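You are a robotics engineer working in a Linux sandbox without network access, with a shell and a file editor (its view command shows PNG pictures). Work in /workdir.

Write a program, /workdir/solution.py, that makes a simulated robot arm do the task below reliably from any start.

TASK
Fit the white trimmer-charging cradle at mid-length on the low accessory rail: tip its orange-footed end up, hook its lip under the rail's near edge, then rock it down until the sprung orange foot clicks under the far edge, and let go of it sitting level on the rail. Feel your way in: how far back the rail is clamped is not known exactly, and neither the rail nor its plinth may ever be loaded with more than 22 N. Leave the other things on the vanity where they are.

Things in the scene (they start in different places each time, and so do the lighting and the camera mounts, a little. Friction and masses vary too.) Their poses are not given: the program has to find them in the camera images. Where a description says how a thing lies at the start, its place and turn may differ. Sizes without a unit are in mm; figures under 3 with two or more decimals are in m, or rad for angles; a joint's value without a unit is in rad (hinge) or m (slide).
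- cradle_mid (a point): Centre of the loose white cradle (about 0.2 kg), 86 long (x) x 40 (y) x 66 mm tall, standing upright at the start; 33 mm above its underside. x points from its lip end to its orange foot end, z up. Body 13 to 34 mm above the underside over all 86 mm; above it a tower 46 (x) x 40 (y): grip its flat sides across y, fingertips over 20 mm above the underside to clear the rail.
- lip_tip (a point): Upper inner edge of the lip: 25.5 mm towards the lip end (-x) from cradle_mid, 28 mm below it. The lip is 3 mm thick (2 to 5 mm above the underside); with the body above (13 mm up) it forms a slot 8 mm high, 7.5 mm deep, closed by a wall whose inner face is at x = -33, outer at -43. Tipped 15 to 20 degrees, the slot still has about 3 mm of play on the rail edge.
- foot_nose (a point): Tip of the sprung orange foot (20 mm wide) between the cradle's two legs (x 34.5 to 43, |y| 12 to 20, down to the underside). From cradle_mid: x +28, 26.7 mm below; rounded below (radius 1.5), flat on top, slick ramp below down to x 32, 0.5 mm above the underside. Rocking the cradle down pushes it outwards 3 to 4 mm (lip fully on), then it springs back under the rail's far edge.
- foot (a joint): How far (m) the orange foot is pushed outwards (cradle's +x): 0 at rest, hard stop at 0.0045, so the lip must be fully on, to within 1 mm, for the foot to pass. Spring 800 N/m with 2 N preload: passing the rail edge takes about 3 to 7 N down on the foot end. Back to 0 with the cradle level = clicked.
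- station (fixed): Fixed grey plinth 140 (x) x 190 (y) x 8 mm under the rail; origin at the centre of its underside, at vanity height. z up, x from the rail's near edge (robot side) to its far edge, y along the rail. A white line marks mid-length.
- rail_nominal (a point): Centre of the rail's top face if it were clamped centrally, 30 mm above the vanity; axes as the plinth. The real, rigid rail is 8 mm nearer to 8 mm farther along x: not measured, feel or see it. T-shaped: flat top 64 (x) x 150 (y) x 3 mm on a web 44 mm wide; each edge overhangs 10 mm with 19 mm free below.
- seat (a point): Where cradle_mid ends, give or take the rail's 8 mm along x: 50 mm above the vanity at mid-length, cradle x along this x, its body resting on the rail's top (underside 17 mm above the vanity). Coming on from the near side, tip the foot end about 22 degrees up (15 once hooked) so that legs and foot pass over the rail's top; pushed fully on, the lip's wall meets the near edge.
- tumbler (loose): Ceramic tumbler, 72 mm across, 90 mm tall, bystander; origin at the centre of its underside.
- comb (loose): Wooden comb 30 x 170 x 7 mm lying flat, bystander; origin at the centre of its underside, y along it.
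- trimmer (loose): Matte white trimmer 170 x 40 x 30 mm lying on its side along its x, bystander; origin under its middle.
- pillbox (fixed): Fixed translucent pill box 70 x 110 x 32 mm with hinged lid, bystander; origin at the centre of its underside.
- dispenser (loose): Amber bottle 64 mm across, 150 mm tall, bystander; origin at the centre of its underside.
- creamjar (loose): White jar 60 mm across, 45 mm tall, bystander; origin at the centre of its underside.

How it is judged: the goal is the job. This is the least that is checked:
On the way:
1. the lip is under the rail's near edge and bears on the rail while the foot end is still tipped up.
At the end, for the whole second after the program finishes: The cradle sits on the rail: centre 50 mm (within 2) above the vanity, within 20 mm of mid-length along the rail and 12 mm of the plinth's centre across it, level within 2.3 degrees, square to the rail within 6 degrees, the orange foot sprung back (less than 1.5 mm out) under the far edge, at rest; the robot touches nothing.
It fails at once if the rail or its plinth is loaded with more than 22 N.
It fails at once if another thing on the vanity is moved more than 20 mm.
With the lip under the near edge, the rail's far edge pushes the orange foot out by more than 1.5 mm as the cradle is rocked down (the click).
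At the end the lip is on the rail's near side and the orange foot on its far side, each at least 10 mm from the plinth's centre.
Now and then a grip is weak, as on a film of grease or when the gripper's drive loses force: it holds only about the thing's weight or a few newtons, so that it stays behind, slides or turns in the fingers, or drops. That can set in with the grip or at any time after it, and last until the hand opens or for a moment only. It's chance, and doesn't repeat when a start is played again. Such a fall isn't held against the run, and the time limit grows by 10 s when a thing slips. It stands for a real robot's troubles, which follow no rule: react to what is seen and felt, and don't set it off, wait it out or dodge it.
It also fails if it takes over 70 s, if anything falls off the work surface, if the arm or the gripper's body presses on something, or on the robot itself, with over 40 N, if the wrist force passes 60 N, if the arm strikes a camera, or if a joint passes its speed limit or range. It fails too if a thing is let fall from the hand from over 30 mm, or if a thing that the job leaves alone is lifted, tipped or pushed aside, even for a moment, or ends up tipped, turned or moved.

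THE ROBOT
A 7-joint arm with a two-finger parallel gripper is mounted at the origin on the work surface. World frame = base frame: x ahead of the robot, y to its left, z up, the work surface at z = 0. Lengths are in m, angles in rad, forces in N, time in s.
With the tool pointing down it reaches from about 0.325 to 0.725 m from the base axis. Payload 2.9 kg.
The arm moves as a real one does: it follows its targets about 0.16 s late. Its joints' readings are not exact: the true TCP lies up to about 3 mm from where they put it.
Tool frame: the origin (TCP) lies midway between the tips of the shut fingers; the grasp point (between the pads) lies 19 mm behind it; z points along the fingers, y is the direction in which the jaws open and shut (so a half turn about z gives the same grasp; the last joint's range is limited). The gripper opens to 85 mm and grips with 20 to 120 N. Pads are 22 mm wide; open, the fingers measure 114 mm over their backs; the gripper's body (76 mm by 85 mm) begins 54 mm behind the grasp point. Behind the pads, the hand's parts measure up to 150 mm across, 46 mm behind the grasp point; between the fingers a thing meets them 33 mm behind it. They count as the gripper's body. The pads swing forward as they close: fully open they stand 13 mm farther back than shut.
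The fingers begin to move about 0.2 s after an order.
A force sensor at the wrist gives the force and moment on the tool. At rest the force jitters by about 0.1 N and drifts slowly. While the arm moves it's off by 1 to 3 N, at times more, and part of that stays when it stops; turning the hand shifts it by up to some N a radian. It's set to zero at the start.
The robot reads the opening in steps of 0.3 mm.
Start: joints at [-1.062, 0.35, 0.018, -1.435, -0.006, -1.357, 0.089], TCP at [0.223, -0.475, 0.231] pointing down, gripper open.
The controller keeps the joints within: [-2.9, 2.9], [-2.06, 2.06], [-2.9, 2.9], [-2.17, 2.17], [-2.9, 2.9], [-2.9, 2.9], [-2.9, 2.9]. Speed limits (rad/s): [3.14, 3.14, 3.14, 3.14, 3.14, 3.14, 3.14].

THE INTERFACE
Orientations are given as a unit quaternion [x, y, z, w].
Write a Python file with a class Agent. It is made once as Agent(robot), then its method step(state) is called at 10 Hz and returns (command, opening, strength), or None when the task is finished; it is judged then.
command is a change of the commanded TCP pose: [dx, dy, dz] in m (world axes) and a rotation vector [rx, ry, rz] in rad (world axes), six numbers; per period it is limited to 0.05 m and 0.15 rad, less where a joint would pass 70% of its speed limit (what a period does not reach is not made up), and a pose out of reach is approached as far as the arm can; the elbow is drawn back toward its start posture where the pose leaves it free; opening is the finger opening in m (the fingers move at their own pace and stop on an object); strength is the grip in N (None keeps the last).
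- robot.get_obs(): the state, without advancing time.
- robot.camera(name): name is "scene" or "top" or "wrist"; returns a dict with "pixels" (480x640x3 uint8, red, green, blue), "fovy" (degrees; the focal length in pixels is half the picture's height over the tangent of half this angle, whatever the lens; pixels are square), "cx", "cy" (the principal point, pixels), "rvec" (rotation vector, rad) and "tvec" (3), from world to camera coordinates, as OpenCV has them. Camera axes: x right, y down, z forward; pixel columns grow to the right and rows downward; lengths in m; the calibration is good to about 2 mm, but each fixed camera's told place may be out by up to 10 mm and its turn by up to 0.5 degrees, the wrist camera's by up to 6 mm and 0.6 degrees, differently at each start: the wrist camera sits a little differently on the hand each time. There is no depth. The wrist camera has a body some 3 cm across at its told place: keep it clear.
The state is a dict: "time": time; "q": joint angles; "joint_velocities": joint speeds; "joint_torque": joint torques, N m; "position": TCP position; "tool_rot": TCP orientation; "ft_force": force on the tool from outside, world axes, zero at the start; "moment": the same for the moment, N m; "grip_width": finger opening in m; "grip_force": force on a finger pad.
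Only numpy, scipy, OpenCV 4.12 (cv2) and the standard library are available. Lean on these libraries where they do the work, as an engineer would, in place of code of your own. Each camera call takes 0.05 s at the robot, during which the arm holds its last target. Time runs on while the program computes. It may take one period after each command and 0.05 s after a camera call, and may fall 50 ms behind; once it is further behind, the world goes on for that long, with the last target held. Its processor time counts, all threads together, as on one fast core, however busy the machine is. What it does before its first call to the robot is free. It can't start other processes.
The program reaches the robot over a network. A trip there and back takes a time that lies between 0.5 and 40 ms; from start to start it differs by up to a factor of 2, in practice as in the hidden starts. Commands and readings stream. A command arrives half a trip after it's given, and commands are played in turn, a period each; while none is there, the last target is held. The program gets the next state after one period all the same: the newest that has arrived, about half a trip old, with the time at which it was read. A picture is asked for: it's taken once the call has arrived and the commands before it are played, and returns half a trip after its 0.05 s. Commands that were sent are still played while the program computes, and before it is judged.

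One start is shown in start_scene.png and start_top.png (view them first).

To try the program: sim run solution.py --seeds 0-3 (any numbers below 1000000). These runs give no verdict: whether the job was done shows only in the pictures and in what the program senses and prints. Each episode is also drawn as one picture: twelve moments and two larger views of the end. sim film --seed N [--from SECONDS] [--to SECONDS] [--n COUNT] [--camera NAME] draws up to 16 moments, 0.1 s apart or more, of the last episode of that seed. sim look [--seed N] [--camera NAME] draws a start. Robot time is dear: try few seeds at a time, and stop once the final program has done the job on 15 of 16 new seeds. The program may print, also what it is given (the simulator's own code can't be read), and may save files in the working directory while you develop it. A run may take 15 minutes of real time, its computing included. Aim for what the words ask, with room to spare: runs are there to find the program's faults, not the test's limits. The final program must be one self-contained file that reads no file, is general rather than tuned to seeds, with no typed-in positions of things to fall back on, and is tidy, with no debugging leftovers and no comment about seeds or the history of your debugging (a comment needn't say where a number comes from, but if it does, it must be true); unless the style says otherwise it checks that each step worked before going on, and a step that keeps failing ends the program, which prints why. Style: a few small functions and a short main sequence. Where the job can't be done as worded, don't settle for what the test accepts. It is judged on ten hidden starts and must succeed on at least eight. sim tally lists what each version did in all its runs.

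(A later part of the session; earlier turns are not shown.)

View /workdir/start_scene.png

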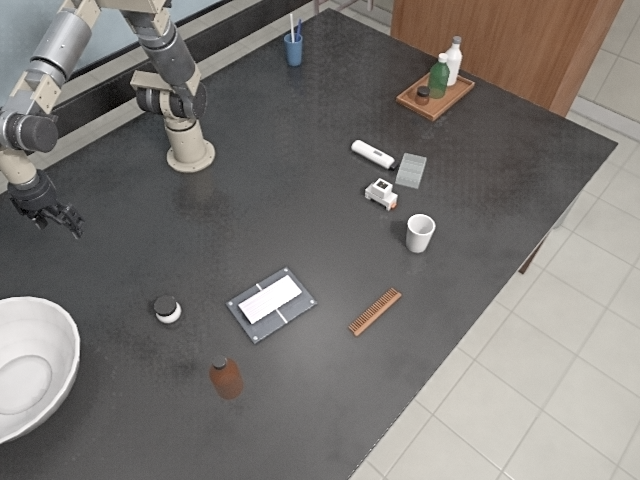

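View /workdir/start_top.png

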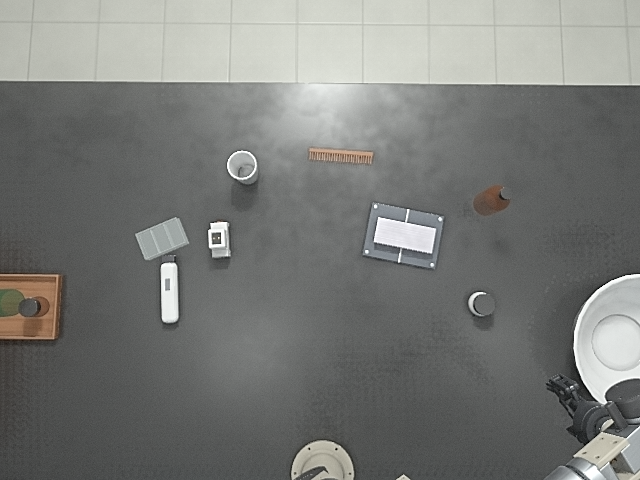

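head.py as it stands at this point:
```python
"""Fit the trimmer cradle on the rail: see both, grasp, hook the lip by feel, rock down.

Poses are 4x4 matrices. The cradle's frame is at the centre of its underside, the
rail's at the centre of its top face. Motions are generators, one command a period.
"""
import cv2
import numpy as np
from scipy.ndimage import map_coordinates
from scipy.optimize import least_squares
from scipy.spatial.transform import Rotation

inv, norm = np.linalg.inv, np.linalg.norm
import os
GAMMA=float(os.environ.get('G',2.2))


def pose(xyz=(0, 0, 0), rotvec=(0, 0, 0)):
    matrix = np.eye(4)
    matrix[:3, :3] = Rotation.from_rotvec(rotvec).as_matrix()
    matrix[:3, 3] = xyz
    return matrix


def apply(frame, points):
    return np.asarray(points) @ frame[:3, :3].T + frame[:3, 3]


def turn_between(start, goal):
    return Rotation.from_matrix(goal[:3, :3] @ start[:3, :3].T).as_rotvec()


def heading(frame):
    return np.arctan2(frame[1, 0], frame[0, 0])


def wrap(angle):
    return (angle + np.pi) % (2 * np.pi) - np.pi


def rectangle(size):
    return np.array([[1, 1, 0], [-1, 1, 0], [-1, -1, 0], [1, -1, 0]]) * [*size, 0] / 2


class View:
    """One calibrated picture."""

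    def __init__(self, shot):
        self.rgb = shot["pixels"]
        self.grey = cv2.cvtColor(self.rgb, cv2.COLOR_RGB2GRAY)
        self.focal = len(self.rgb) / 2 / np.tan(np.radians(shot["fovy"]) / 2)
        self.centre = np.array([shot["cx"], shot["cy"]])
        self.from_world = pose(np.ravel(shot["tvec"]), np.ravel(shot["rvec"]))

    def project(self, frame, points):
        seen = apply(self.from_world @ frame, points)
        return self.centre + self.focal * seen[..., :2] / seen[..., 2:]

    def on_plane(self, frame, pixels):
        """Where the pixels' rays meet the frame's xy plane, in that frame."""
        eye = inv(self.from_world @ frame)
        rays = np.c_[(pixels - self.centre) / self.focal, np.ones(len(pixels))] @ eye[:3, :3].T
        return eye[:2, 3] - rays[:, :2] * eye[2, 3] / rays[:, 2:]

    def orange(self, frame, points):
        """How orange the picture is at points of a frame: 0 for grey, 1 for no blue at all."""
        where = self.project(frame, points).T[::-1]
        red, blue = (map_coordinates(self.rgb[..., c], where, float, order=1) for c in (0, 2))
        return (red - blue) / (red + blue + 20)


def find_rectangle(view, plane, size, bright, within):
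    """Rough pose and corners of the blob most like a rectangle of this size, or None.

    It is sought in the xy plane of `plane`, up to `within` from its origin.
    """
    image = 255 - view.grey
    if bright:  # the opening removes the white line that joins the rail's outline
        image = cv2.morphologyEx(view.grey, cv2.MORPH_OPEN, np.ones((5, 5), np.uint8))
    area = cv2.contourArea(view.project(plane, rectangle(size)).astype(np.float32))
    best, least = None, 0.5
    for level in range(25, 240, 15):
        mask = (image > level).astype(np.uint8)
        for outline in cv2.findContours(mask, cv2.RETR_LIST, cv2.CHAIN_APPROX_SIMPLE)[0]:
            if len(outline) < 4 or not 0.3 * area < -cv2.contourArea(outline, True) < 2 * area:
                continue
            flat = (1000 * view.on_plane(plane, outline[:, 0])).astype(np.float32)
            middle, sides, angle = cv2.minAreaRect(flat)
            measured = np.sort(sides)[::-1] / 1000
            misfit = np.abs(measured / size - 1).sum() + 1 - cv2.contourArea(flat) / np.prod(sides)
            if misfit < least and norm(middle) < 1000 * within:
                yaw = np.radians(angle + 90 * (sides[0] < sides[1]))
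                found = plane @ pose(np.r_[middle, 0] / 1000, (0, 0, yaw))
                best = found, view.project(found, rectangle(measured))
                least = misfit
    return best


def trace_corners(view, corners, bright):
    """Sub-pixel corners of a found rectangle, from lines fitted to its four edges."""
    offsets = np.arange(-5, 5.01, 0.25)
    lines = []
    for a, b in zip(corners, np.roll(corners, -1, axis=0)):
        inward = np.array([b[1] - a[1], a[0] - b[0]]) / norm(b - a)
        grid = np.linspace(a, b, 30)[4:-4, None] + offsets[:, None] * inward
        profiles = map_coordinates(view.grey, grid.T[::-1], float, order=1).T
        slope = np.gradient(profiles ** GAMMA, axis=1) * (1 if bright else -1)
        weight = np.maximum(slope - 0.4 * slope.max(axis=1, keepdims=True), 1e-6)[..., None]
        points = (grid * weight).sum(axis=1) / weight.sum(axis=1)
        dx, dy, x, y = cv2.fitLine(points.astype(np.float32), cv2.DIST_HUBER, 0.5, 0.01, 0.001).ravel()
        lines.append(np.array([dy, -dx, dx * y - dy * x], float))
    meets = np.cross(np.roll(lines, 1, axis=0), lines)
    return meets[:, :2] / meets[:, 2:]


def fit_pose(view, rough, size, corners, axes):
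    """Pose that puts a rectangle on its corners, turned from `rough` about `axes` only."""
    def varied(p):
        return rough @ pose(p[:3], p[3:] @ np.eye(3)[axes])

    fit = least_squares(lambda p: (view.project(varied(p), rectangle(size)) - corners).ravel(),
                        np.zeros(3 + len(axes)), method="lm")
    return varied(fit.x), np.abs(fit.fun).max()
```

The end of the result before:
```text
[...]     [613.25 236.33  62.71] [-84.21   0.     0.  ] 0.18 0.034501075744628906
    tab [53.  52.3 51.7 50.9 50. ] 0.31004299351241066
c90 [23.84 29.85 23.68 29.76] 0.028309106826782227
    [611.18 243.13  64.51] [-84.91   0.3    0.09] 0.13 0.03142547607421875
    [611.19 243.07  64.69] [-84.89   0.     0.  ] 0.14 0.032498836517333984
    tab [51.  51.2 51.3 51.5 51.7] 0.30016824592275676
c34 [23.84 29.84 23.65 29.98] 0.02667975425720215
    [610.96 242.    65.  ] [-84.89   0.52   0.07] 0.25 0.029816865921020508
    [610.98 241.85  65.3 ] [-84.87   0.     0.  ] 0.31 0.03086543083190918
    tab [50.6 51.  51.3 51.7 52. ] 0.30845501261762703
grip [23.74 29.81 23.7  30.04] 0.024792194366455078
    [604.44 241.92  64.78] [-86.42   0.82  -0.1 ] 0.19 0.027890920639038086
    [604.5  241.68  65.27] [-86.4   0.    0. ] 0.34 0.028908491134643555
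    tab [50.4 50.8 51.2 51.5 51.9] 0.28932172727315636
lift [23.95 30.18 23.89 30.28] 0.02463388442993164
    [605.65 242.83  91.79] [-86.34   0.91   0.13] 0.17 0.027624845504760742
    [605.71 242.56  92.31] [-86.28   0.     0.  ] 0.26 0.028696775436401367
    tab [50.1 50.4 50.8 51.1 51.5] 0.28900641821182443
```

```bash
cd /workdir; python3 - <<'E'
s=open('head.py').read()
s=s.replace("import os\nGAMMA=float(os.environ.get('G',2.2))\n",'''
RAIL_SIZE, RAIL_HEIGHT = (0.150, 0.064), 0.030
NEAR_EDGE = np.array([-0.032, 0, 0])             # in the rail's frame
SOCKET_SIZE = (0.030, 0.024)                     # dark patch on top of the tower
SOCKET = np.array([0, 0, 0.066])                 # this and the next three: cradle's frame
SLOT = np.array([-0.033, 0, 0.013])              # where the lip's wall meets the body
TAB = np.array([0.0513, 0, 0.015])               # outer end of the orange foot at rest
FINGERTIPS = np.array([0, 0, 0.037])
DOWN = (np.pi, 0, 0)

OPENING, GRIP = 0.066, 80.0
CARRY_HEIGHT = 0.105                             # the cradle's underside clears the tumbler
TILT = np.radians(20)
YIELD = 5e-5                                     # m per period and N of force error
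ATTEMPTS = 5


class Trouble(Exception):
    """A step did not work."""


# ---------------------------------------------------------------- geometry
''').replace("geometry\n\n\ndef","geometry\n\ndef").replace("        slope = np.gradient(profiles ** GAMMA, axis=1) * (1 if bright else -1)","        slope = np.gradient(profiles ** 2.2, axis=1) * (1 if bright else -1)  # in linear light")
s=s.replace("class View:","# ---------------------------------------------------------------- vision\n\nclass View:")
s=s.replace("def wrap(",'''def tilt(cradle):
    """How far the foot end is tipped up."""
    return np.arcsin(cradle[2, 0])


def slot_gap(cradle, rail):
    """From the slot's inner corner to the middle of the rail's near edge, in cradle axes."""
    return apply(inv(cradle) @ rail, NEAR_EDGE) - SLOT


def wrap(''')
s+='''

def see_rectangle(view, plane, size, bright, within, axes):
    """Accurate pose of a rectangle seen from close by (x along its length), or None."""
    found = find_rectangle(view, plane, size, bright, within)
    if found is None:
        return None
    rough, corners = found
    for _ in range(2):
        corners = trace_corners(view, corners, bright)
    fitted, pixels_off = fit_pose(view, rough, size, corners, axes)
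    return fitted if pixels_off < 2 else None


def see_cradle(view, guess, within):
    """The cradle's pose from its socket, with x towards the orange end, or None."""
    socket = see_rectangle(view, guess @ pose(SOCKET), SOCKET_SIZE, False, within, [0, 1, 2])
    if socket is None:
        return None
    either = [socket @ pose(-SOCKET, (0, 0, yaw)) for yaw in (0, np.pi)]
    across_tab = np.linspace(TAB - (0.010, 0, 0), TAB + (0.004, 0, 0), 15)
    orange = [view.orange(cradle, across_tab).max() for cradle in either]
    return either[np.argmax(orange)] if np.ptp(orange) > 0.08 else None


def foot_travel(view, cradle):
    """How far the orange foot is pushed out."""
    travel = np.arange(-0.005, 0.009, 0.0001)
    orange = view.orange(cradle, TAB + np.outer(travel, (1, 0, 0)))
    return travel[orange >= (orange.max() + orange.min()) / 2][-1]


def spot(view, name, size, height, bright):
    """Rough pose of a level rectangle anywhere within the arm's reach."""
    found = find_rectangle(view, pose((0, 0, height)), size, bright, within=0.85)
    if found is None:
        raise Trouble(f"the top camera does not show the {name} upright")
    return found[0]


def facing_away(lengthwise):
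    """The rail's frame, x pointing away from the robot, from one with x along the rail."""
    side = np.sign(lengthwise[:2, 1] @ lengthwise[:2, 3])
    return lengthwise @ pose(rotvec=(0, 0, side * np.pi / 2))


# ---------------------------------------------------------------- the arm

class Arm:
    """The robot's latest readings, what it holds, and its basic motions."""

    def __init__(self, robot):
        self.robot = robot
        self.state = None
        self.opening = OPENING
        self.held = None                         # the cradle's pose in the hand
        self.taken_from = None                   # its pose when it was grasped
        self.tare = np.zeros(3)

    @property
    def hand(self):
        return pose(self.state["position"], Rotation.from_quat(self.state["tool_rot"]).as_rotvec())

    @property
    def cradle(self):
        return self.hand @ self.held

    @property
    def load(self):
        """Contact force on the held cradle, in its own axes."""
        return (self.state["ft_force"] - self.tare) @ self.cradle[:3, :3]

    def view(self, camera="wrist"):
        return View(self.robot.camera(camera))

    def send(self, shift=(0, 0, 0), turn=(0, 0, 0)):
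        yield np.r_[shift, turn].astype(float)
        if self.held is not None and self.state["grip_width"] < 0.03:
            self.held = None
            raise Trouble("the cradle slipped out of the fingers")

    def wait(self, periods):
        """Stand still; returns the mean wrist force."""
        forces = []
        for _ in range(periods):
            yield from self.send()
            forces.append(self.state["ft_force"])
        return np.mean(forces, axis=0)

    def spin_to(self, goal):
        """Turn about the vertical to the goal's heading, the way round the last joint allows."""
        hand = self.hand
        spin = wrap(heading(goal) - heading(hand))
        swing = np.arctan2(goal[1, 3], goal[0, 3]) - np.arctan2(hand[1, 3], hand[0, 3])
        last_joint = self.state["q"][6] + swing - spin
        return spin + 2 * np.pi * np.sign(last_joint) * (abs(last_joint) > np.pi and abs(spin) > 0.5)

    def move(self, goal, speed=0.3, within=None):
        """Move the hand smoothly; if `within` is given, trim the error left down to that."""
        start, force = self.hand, self.state["ft_force"]
        shift, spin = goal[:3, 3] - start[:3, 3], np.array([0, 0, self.spin_to(goal)])
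        lean = turn_between(start, pose(rotvec=-spin) @ goal)
        seconds = 0.4 + max(norm(shift) / speed, norm(spin) / 1.2, norm(lean) / 0.5)
        shares = (1 - np.cos(np.linspace(0, np.pi, round(10 * seconds) + 1))) / 2
        path = [pose(s * shift, s * spin) @ pose(rotvec=s * lean) for s in shares]
        for here, there in zip(path, path[1:]):
            yield from self.send(there[:3, 3] - here[:3, 3], turn_between(here, there))
            if norm(self.state["ft_force"]) > norm(force) + 10:
                yield from self.send(start[:3, 3] + there[:3, 3] * -1 - 2 * start[:3, 3] + self.hand[:3, 3])
                raise Trouble("the hand met something on its way")
        yield from self.wait(3)
        if within is None:
            return
        for _ in periods(3, "the hand does not get to its place"):
            shift, turn = goal[:3, 3] - self.hand[:3, 3], turn_between(self.hand, goal)
            if norm(shift) < within and norm(turn) < 8 * within:
                return
            yield from self.send(0.25 * shift, 0.25 * turn)

    def feel(self, rail, push, press, pitch):
        """One period of yielding motion, turning the cradle about its slot towards `pitch`.

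        It seeks a force of `push` along the cradle's x and `press` along its -z.
        """
        cradle, load = self.cradle, self.load
        shift = YIELD * (load + (push, 0, -press))
        shift += 3 * YIELD * load * max(0, 1 - 12 / max(norm(load), 1))  # give way faster over 12 N
        turn = np.clip(0.2 * turn_between(cradle, rail @ pose(rotvec=(0, -pitch, 0))), -0.008, 0.008)
        lever = self.hand[:3, 3] - apply(cradle, SLOT)
        yield from self.send(cradle[:3, :3] @ shift + np.cross(turn, lever), turn)

    def check_hold(self):
        """Measure the cradle in the hand anew; returns how far it slipped and the foot's travel."""
        view = self.view()
        hand = inv(view.from_world) @ self.hand_in_camera
        seen = see_cradle(view, hand @ self.held, within=0.03)
        if seen is None:
            raise Trouble("the cradle is not seen in the hand")
        before, self.held = self.held, inv(hand) @ seen
        ends = [SLOT, TAB]
        return norm(apply(self.held, ends) - apply(before, ends), axis=1).max(), foot_travel(view, seen)


def periods(seconds, complaint):
    """Count the periods of a loop that has to be left in time."""
    yield from range(round(10 * seconds))
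    raise Trouble(complaint)


# ---------------------------------------------------------------- the steps

def look_down_at(arm, place, yaw, height):
    yield from arm.move(pose((*place[:2, 3], height), (0, 0, yaw)) @ pose((-0.04, 0, 0), DOWN))
    yield from arm.wait(1)
    return arm.view()


def find_rail(arm, top):
    rough = facing_away(spot(top, "rail", RAIL_SIZE, RAIL_HEIGHT, True))
    for height in (0.18, 0.22, 0.14):
        view = yield from look_down_at(arm, rough, heading(rough), height)
        seen = see_rectangle(view, rough, RAIL_SIZE, True, 0.04, [2])
        if seen is not None:
            return facing_away(seen)
    raise Trouble("the wrist camera does not show the rail")


def find_cradle(arm, top):
    rough = spot(top, "cradle", SOCKET_SIZE, SOCKET[2], False) @ pose(-SOCKET)
    for height in (0.14, 0.18):
        view = yield from look_down_at(arm, rough, np.arctan2(rough[1, 3], rough[0, 3]), height)
        seen = see_cradle(view, rough, within=0.04)
        if seen is not None:
            return seen
    raise Trouble("the wrist camera does not show the cradle")


def grasp_pose(cradle, rail):
    """Hand pose on the tower. The rail's known height takes out the camera's height error."""
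    if cradle[2, 2] > np.cos(np.radians(5)):
        cradle = pose(apply(cradle, SOCKET) - SOCKET, (0, 0, heading(cradle)))
    return pose((0, 0, RAIL_HEIGHT - rail[2, 3])) @ cradle @ pose(FINGERTIPS, DOWN)


def grasp(arm, cradle, rail):
    goal = grasp_pose(cradle, rail)
    if norm(goal[:3, 3] - arm.hand[:3, 3]) > 0.03:
        yield from arm.move(goal @ pose((0, 0, -0.065)), within=0.006)
        cradle = see_cradle(arm.view(), cradle, within=0.03)
        if cradle is None:
            raise Trouble("the cradle is not seen below the hand")
        goal = grasp_pose(cradle, rail)
    yield from arm.move(goal, speed=0.08, within=0.002)
    arm.opening = 0.0
    yield from arm.wait(7)
    if abs(arm.state["grip_width"] - 0.04) > 0.004:
        raise Trouble("the fingers did not close on the tower")
    view = arm.view()
    cradle = see_cradle(view, cradle, within=0.03)
    if cradle is None:
        raise Trouble("the cradle is not seen between the fingers")
    arm.hand_in_camera = view.from_world @ arm.hand
    arm.held, arm.taken_from = inv(arm.hand) @ cradle, cradle


def carry(arm, goal):
    """Take the held cradle to a pose, over the other things unless it is close by."""
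    if norm(goal[:2, 3] - arm.cradle[:2, 3]) > 0.06:
        for place, speed in ((arm.cradle, 0.2), (goal, 0.25)):
            yield from arm.move(pose((0, 0, CARRY_HEIGHT - place[2, 3])) @ place @ inv(arm.held), speed)
        arm.check_hold()
    yield from arm.move(goal @ inv(arm.held), speed=0.08)


def bring_to_rail(arm, rail):
    """Lift the cradle and hold it tipped above the near edge, the lip short of it."""
    yield from arm.move(pose((0, 0, 0.02)) @ arm.hand, speed=0.08)
    arm.tare = yield from arm.wait(1)
    if arm.check_hold()[0] > 0.003:
        raise Trouble("the cradle slipped as it was lifted")
    ready = rail @ pose(NEAR_EDGE, (0, -TILT, 0)) @ pose(-SLOT - (0.017, 0, 0))
    yield from carry(arm, pose((0, 0, 0.03)) @ ready)
    arm.check_hold()
    yield from arm.move(pose((0, 0, 0.008)) @ ready @ inv(arm.held), speed=0.03, within=0.0015)
    arm.check_hold()
    arm.tare = yield from arm.wait(3)


def lower_until_touch(arm):
    """Lower the cradle slowly, up to 25 mm; returns whether something bears it."""
    start = arm.hand[:3, 3]
    for _ in range(50):
        if arm.load[2] > 2:
            return True
        yield from arm.send((*(0.2 * (start - arm.hand[:3, 3]))[:2], -0.0005))
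    return False


def watch(arm):
    """Make sure that the grip holds against the rail; returns the foot's travel."""
    slip, travel = arm.check_hold()
    if slip > 0.0015:
        raise Trouble("the cradle slips in the fingers")
    return travel


def slide_on(arm, rail):
    """Slide the tipped body over the near edge until the lip's wall meets it."""
    firm = 0
    for period in periods(9, "the lip's wall does not meet the rail"):
        yield from arm.feel(rail, push=9, press=2, pitch=TILT)
        firm = firm + 1 if -arm.load[0] > max(5.5, arm.load[2]) else 0
        if period % 8 == 7:
            watch(arm)
        if firm >= 3 and slot_gap(arm.cradle, rail)[0] < 0.005 and tilt(arm.cradle) > 0.8 * TILT:
            return


def hook(arm, rail):
    """Raise the cradle until its lip bears on the underside of the near edge."""
    for period in periods(6, "the lip does not bear on the rail"):
        yield from arm.feel(rail, push=2, press=-6, pitch=TILT)
        if period % 8 == 7:
            watch(arm)
        if slot_gap(arm.cradle, rail)[2] < -0.008:
            raise Trouble("the lip is not under the rail")
        if -arm.load[2] > 2.5 + 0.7 * abs(arm.load[0]):
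            return


def rock_down(arm, rail):
    """Turn the cradle level about its slot, keeping the lip on, until the foot is back."""
    for period in periods(12, "the foot does not click"):
        on_foot = tilt(arm.cradle) < np.radians(9)  # from here the foot's spring pulls the lip on
        yield from arm.feel(rail, push=2 if on_foot else 4, press=7 if on_foot else 4, pitch=0)
        if period % 6 == 5:
            travel = watch(arm)
            if seated(arm.cradle, rail, travel) and tilt(arm.cradle) < 0.015 and arm.load[2] > 3:
                return


def engaged(cradle, rail):
    """Whether the rail's near edge is in the slot."""
    along, _, up = slot_gap(cradle, rail)
    return -0.004 < along < 0.011 and abs(up) < 0.007 and cradle[:3, 1] @ rail[:3, 1] > 0.95


def seated(cradle, rail, travel):
    in_place = np.all(np.abs(slot_gap(cradle, rail)) < (0.005, 0.018, 0.004))
    return in_place and norm(turn_between(cradle, rail)) < np.radians(4) and travel < 0.0012


def let_go(arm):
    """Open the hand, after setting down what it holds."""
    if arm.held is not None:
        if arm.cradle[2, 3] > 0.055:
            yield from carry(arm, pose((0, 0, 0.012)) @ arm.taken_from)
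            arm.tare = yield from arm.wait(3)
        yield from lower_until_touch(arm)
    arm.held, arm.opening = None, OPENING
    yield from arm.wait(7)


def back_off(arm):
    yield from arm.move(arm.hand @ pose((0, 0, -0.06)), speed=0.1)


def fit_cradle(arm):
    """The main sequence."""
    parked, top = arm.hand, arm.view("top")
    rail = yield from find_rail(arm, top)
    cradle = yield from find_cradle(arm, top)
    for _ in range(ATTEMPTS):
        try:
            yield from grasp(arm, cradle, rail)
            if not engaged(arm.cradle, rail):
                yield from bring_to_rail(arm, rail)
                if not (yield from lower_until_touch(arm)):
                    raise Trouble("the rail is not felt under the cradle")
            yield from slide_on(arm, rail)
            yield from hook(arm, rail)
            yield from rock_down(arm, rail)
        except Trouble as trouble:
            print(f"{arm.state['time']:.1f} s: {trouble}")
        yield from let_go(arm)
        view = arm.view()
        cradle = see_cradle(view, pose(arm.hand[:3, 3] * (1, 1, 0) + (0, 0, 0.012)), within=0.2)
        yield from back_off(arm)
        if cradle is None:
            yield from arm.move(parked)
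            cradle = yield from find_cradle(arm, arm.view("top"))
        elif seated(cradle, rail, foot_travel(view, cradle)):
            print("The cradle sits on the rail with its foot sprung back.")
            return
    raise Trouble(f"the cradle is not on the rail after {ATTEMPTS} attempts")


class Agent:
    def __init__(self, robot):
        self.arm = Arm(robot)
        self.commands = fit_cradle(self.arm)

    def step(self, state):
        self.arm.state = state
        try:
            return next(self.commands), self.arm.opening, GRIP
        except StopIteration:
            return None
        except Trouble as trouble:
            print(f"Giving up: {trouble}")
            return None
'''
s=s.replace("self.send(start[:3, 3] + there[:3, 3] * -1 - 2 * start[:3, 3] + self.hand[:3, 3])","self.send((self.hand - start - there)[:3, 3])  # take back the target's lead")
open('solution.py','w').write(s)
E
cat > devtail.py <<'E'

# ---- development logging
import pickle
np.set_printoptions(precision=1,suppress=True,linewidth=220)
_Agent=Agent; LOG=[]; SH=[]; G={}
def _wrap(name,fn):
    f=globals()[name]
    def g(*a,**k):
        r=f(*a,**k); fn(r,*a); return r
    globals()[name]=g
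_wrap('facing_away',lambda r,*a:G.update(rail=r))
_wrap('foot_travel',lambda r,v,c:G.update(travel=r,last=c))
_ch=Arm.check_hold
def ch(s):
    r=_ch(s); G['slip']=r[0]; return r
Arm.check_hold=ch
def vw(s,camera='wrist'):
    sh=s.robot.camera(camera); SH.append((s.state['time'],camera,sh)); return View(sh)
Arm.view=vw
class Agent(_Agent):
    def step(s,st):
        r=super().step(st); a=s.arm
        g=s.commands; n=[]
        while g is not None and hasattr(g,'gi_code'): n.append(g.gi_code.co_name); g=g.gi_yieldfrom
        e=dict(st=st,ph=n[1] if len(n)>1 else 'end',cmd=r and r[0],held=a.held,tare=a.tare,rail=G.get('rail'),travel=G.pop('travel',None),slip=G.pop('slip',None))
        LOG.append(e)
        if r is None or (st['time']>68 and len(LOG)%20==0):
            k='%04d'%(int(abs(SH[0][2]['tvec'][0])*1e8)%10**4)
            pickle.dump((LOG,SH),open(f'/workdir/data/r{k}.pkl','wb'))
            print('KEY',k)
        if r is None:
            import itertools
            o=[]
            for ph,es in itertools.groupby(LOG,lambda e:e['ph']):
                es=list(es); o.append('%s@%.1f F%.0f'%(ph[:8],es[0]['st']['time'],max(norm(e['st']['ft_force']-e['tare']) for e in es)))
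            print(' | '.join(o))
            if 'last' in G: print('foot',np.array([e['travel']*1000 for e in LOG if e['travel'] is not None][-12:]),'gap',slot_gap(G['last'],G['rail'])*1000,'rot',np.degrees(turn_between(G['rail'],G['last'])),'maxslip %.1f'%max(1000*(e['slip'] or 0) for e in LOG),'mingrip %.0f'%min([e['st']['grip_force'] for e in LOG if e['held'] is not None]+[99]),'q7 %.2f q3 %.2f'%tuple(max(abs(e['st']['q'][j]) for e in LOG) for j in (6,2)))
        return r
E
cat > show.py <<'E'
import sys,pickle
from solution import *
np.set_printoptions(precision=1,suppress=True,linewidth=220,floatmode='fixed',sign=' ')
L,S=pickle.load(open(f'data/r{sys.argv[1]}.pkl','rb')); a,b=map(float,sys.argv[2:4]); k=int(sys.argv[4]) if len(sys.argv)>4 else 1
for i,e in enumerate(L):
    st=e['st']
    if a<=st['time']<=b and (i%k==0 or e['slip'] is not None):
        H=pose(st['position'],Rotation.from_quat(st['tool_rot']).as_rotvec())
        if e['held'] is None: print('%.1f'%st['time'],e['ph'][:6],st['position']*1000,st['ft_force'],'%.1f %.0f'%(st['grip_width']*1000,st['grip_force'])); continue
        C=H@e['held']
        print('%.1f'%st['time'],e['ph'][:6],slot_gap(C,e['rail'])*1000,np.degrees(turn_between(e['rail'],C)@e['rail'][:3,:3]),'F',(st['ft_force']-e['tare'])@C[:3,:3],'%.0f'%st['grip_force'],'' if e['slip'] is None else 'slip %.1f foot %.1f'%(e['slip']*1000,e['travel']*1000))
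E
cat > go.sh <<'E'
cat solution.py devtail.py > dev.py; sim run dev.py --seeds $1
E
sh go.sh 1
```

```text
seed 1: ran (7.01 s)
  peaks (forces smoothed over 0.04 s; joint_speed as a share of its limit): {'wrist_N': 1.74, 'joint_speed': 0.18}
  printed:
    Giving up: the wrist camera does not show the cradle
    KEY 2953
    find_rai@0.0 F2 | find_cra@2.7 F3 | end@5.6 F1
seed 1 drawn, picture: /workdir/pics/film_4_1.png
1 run
```

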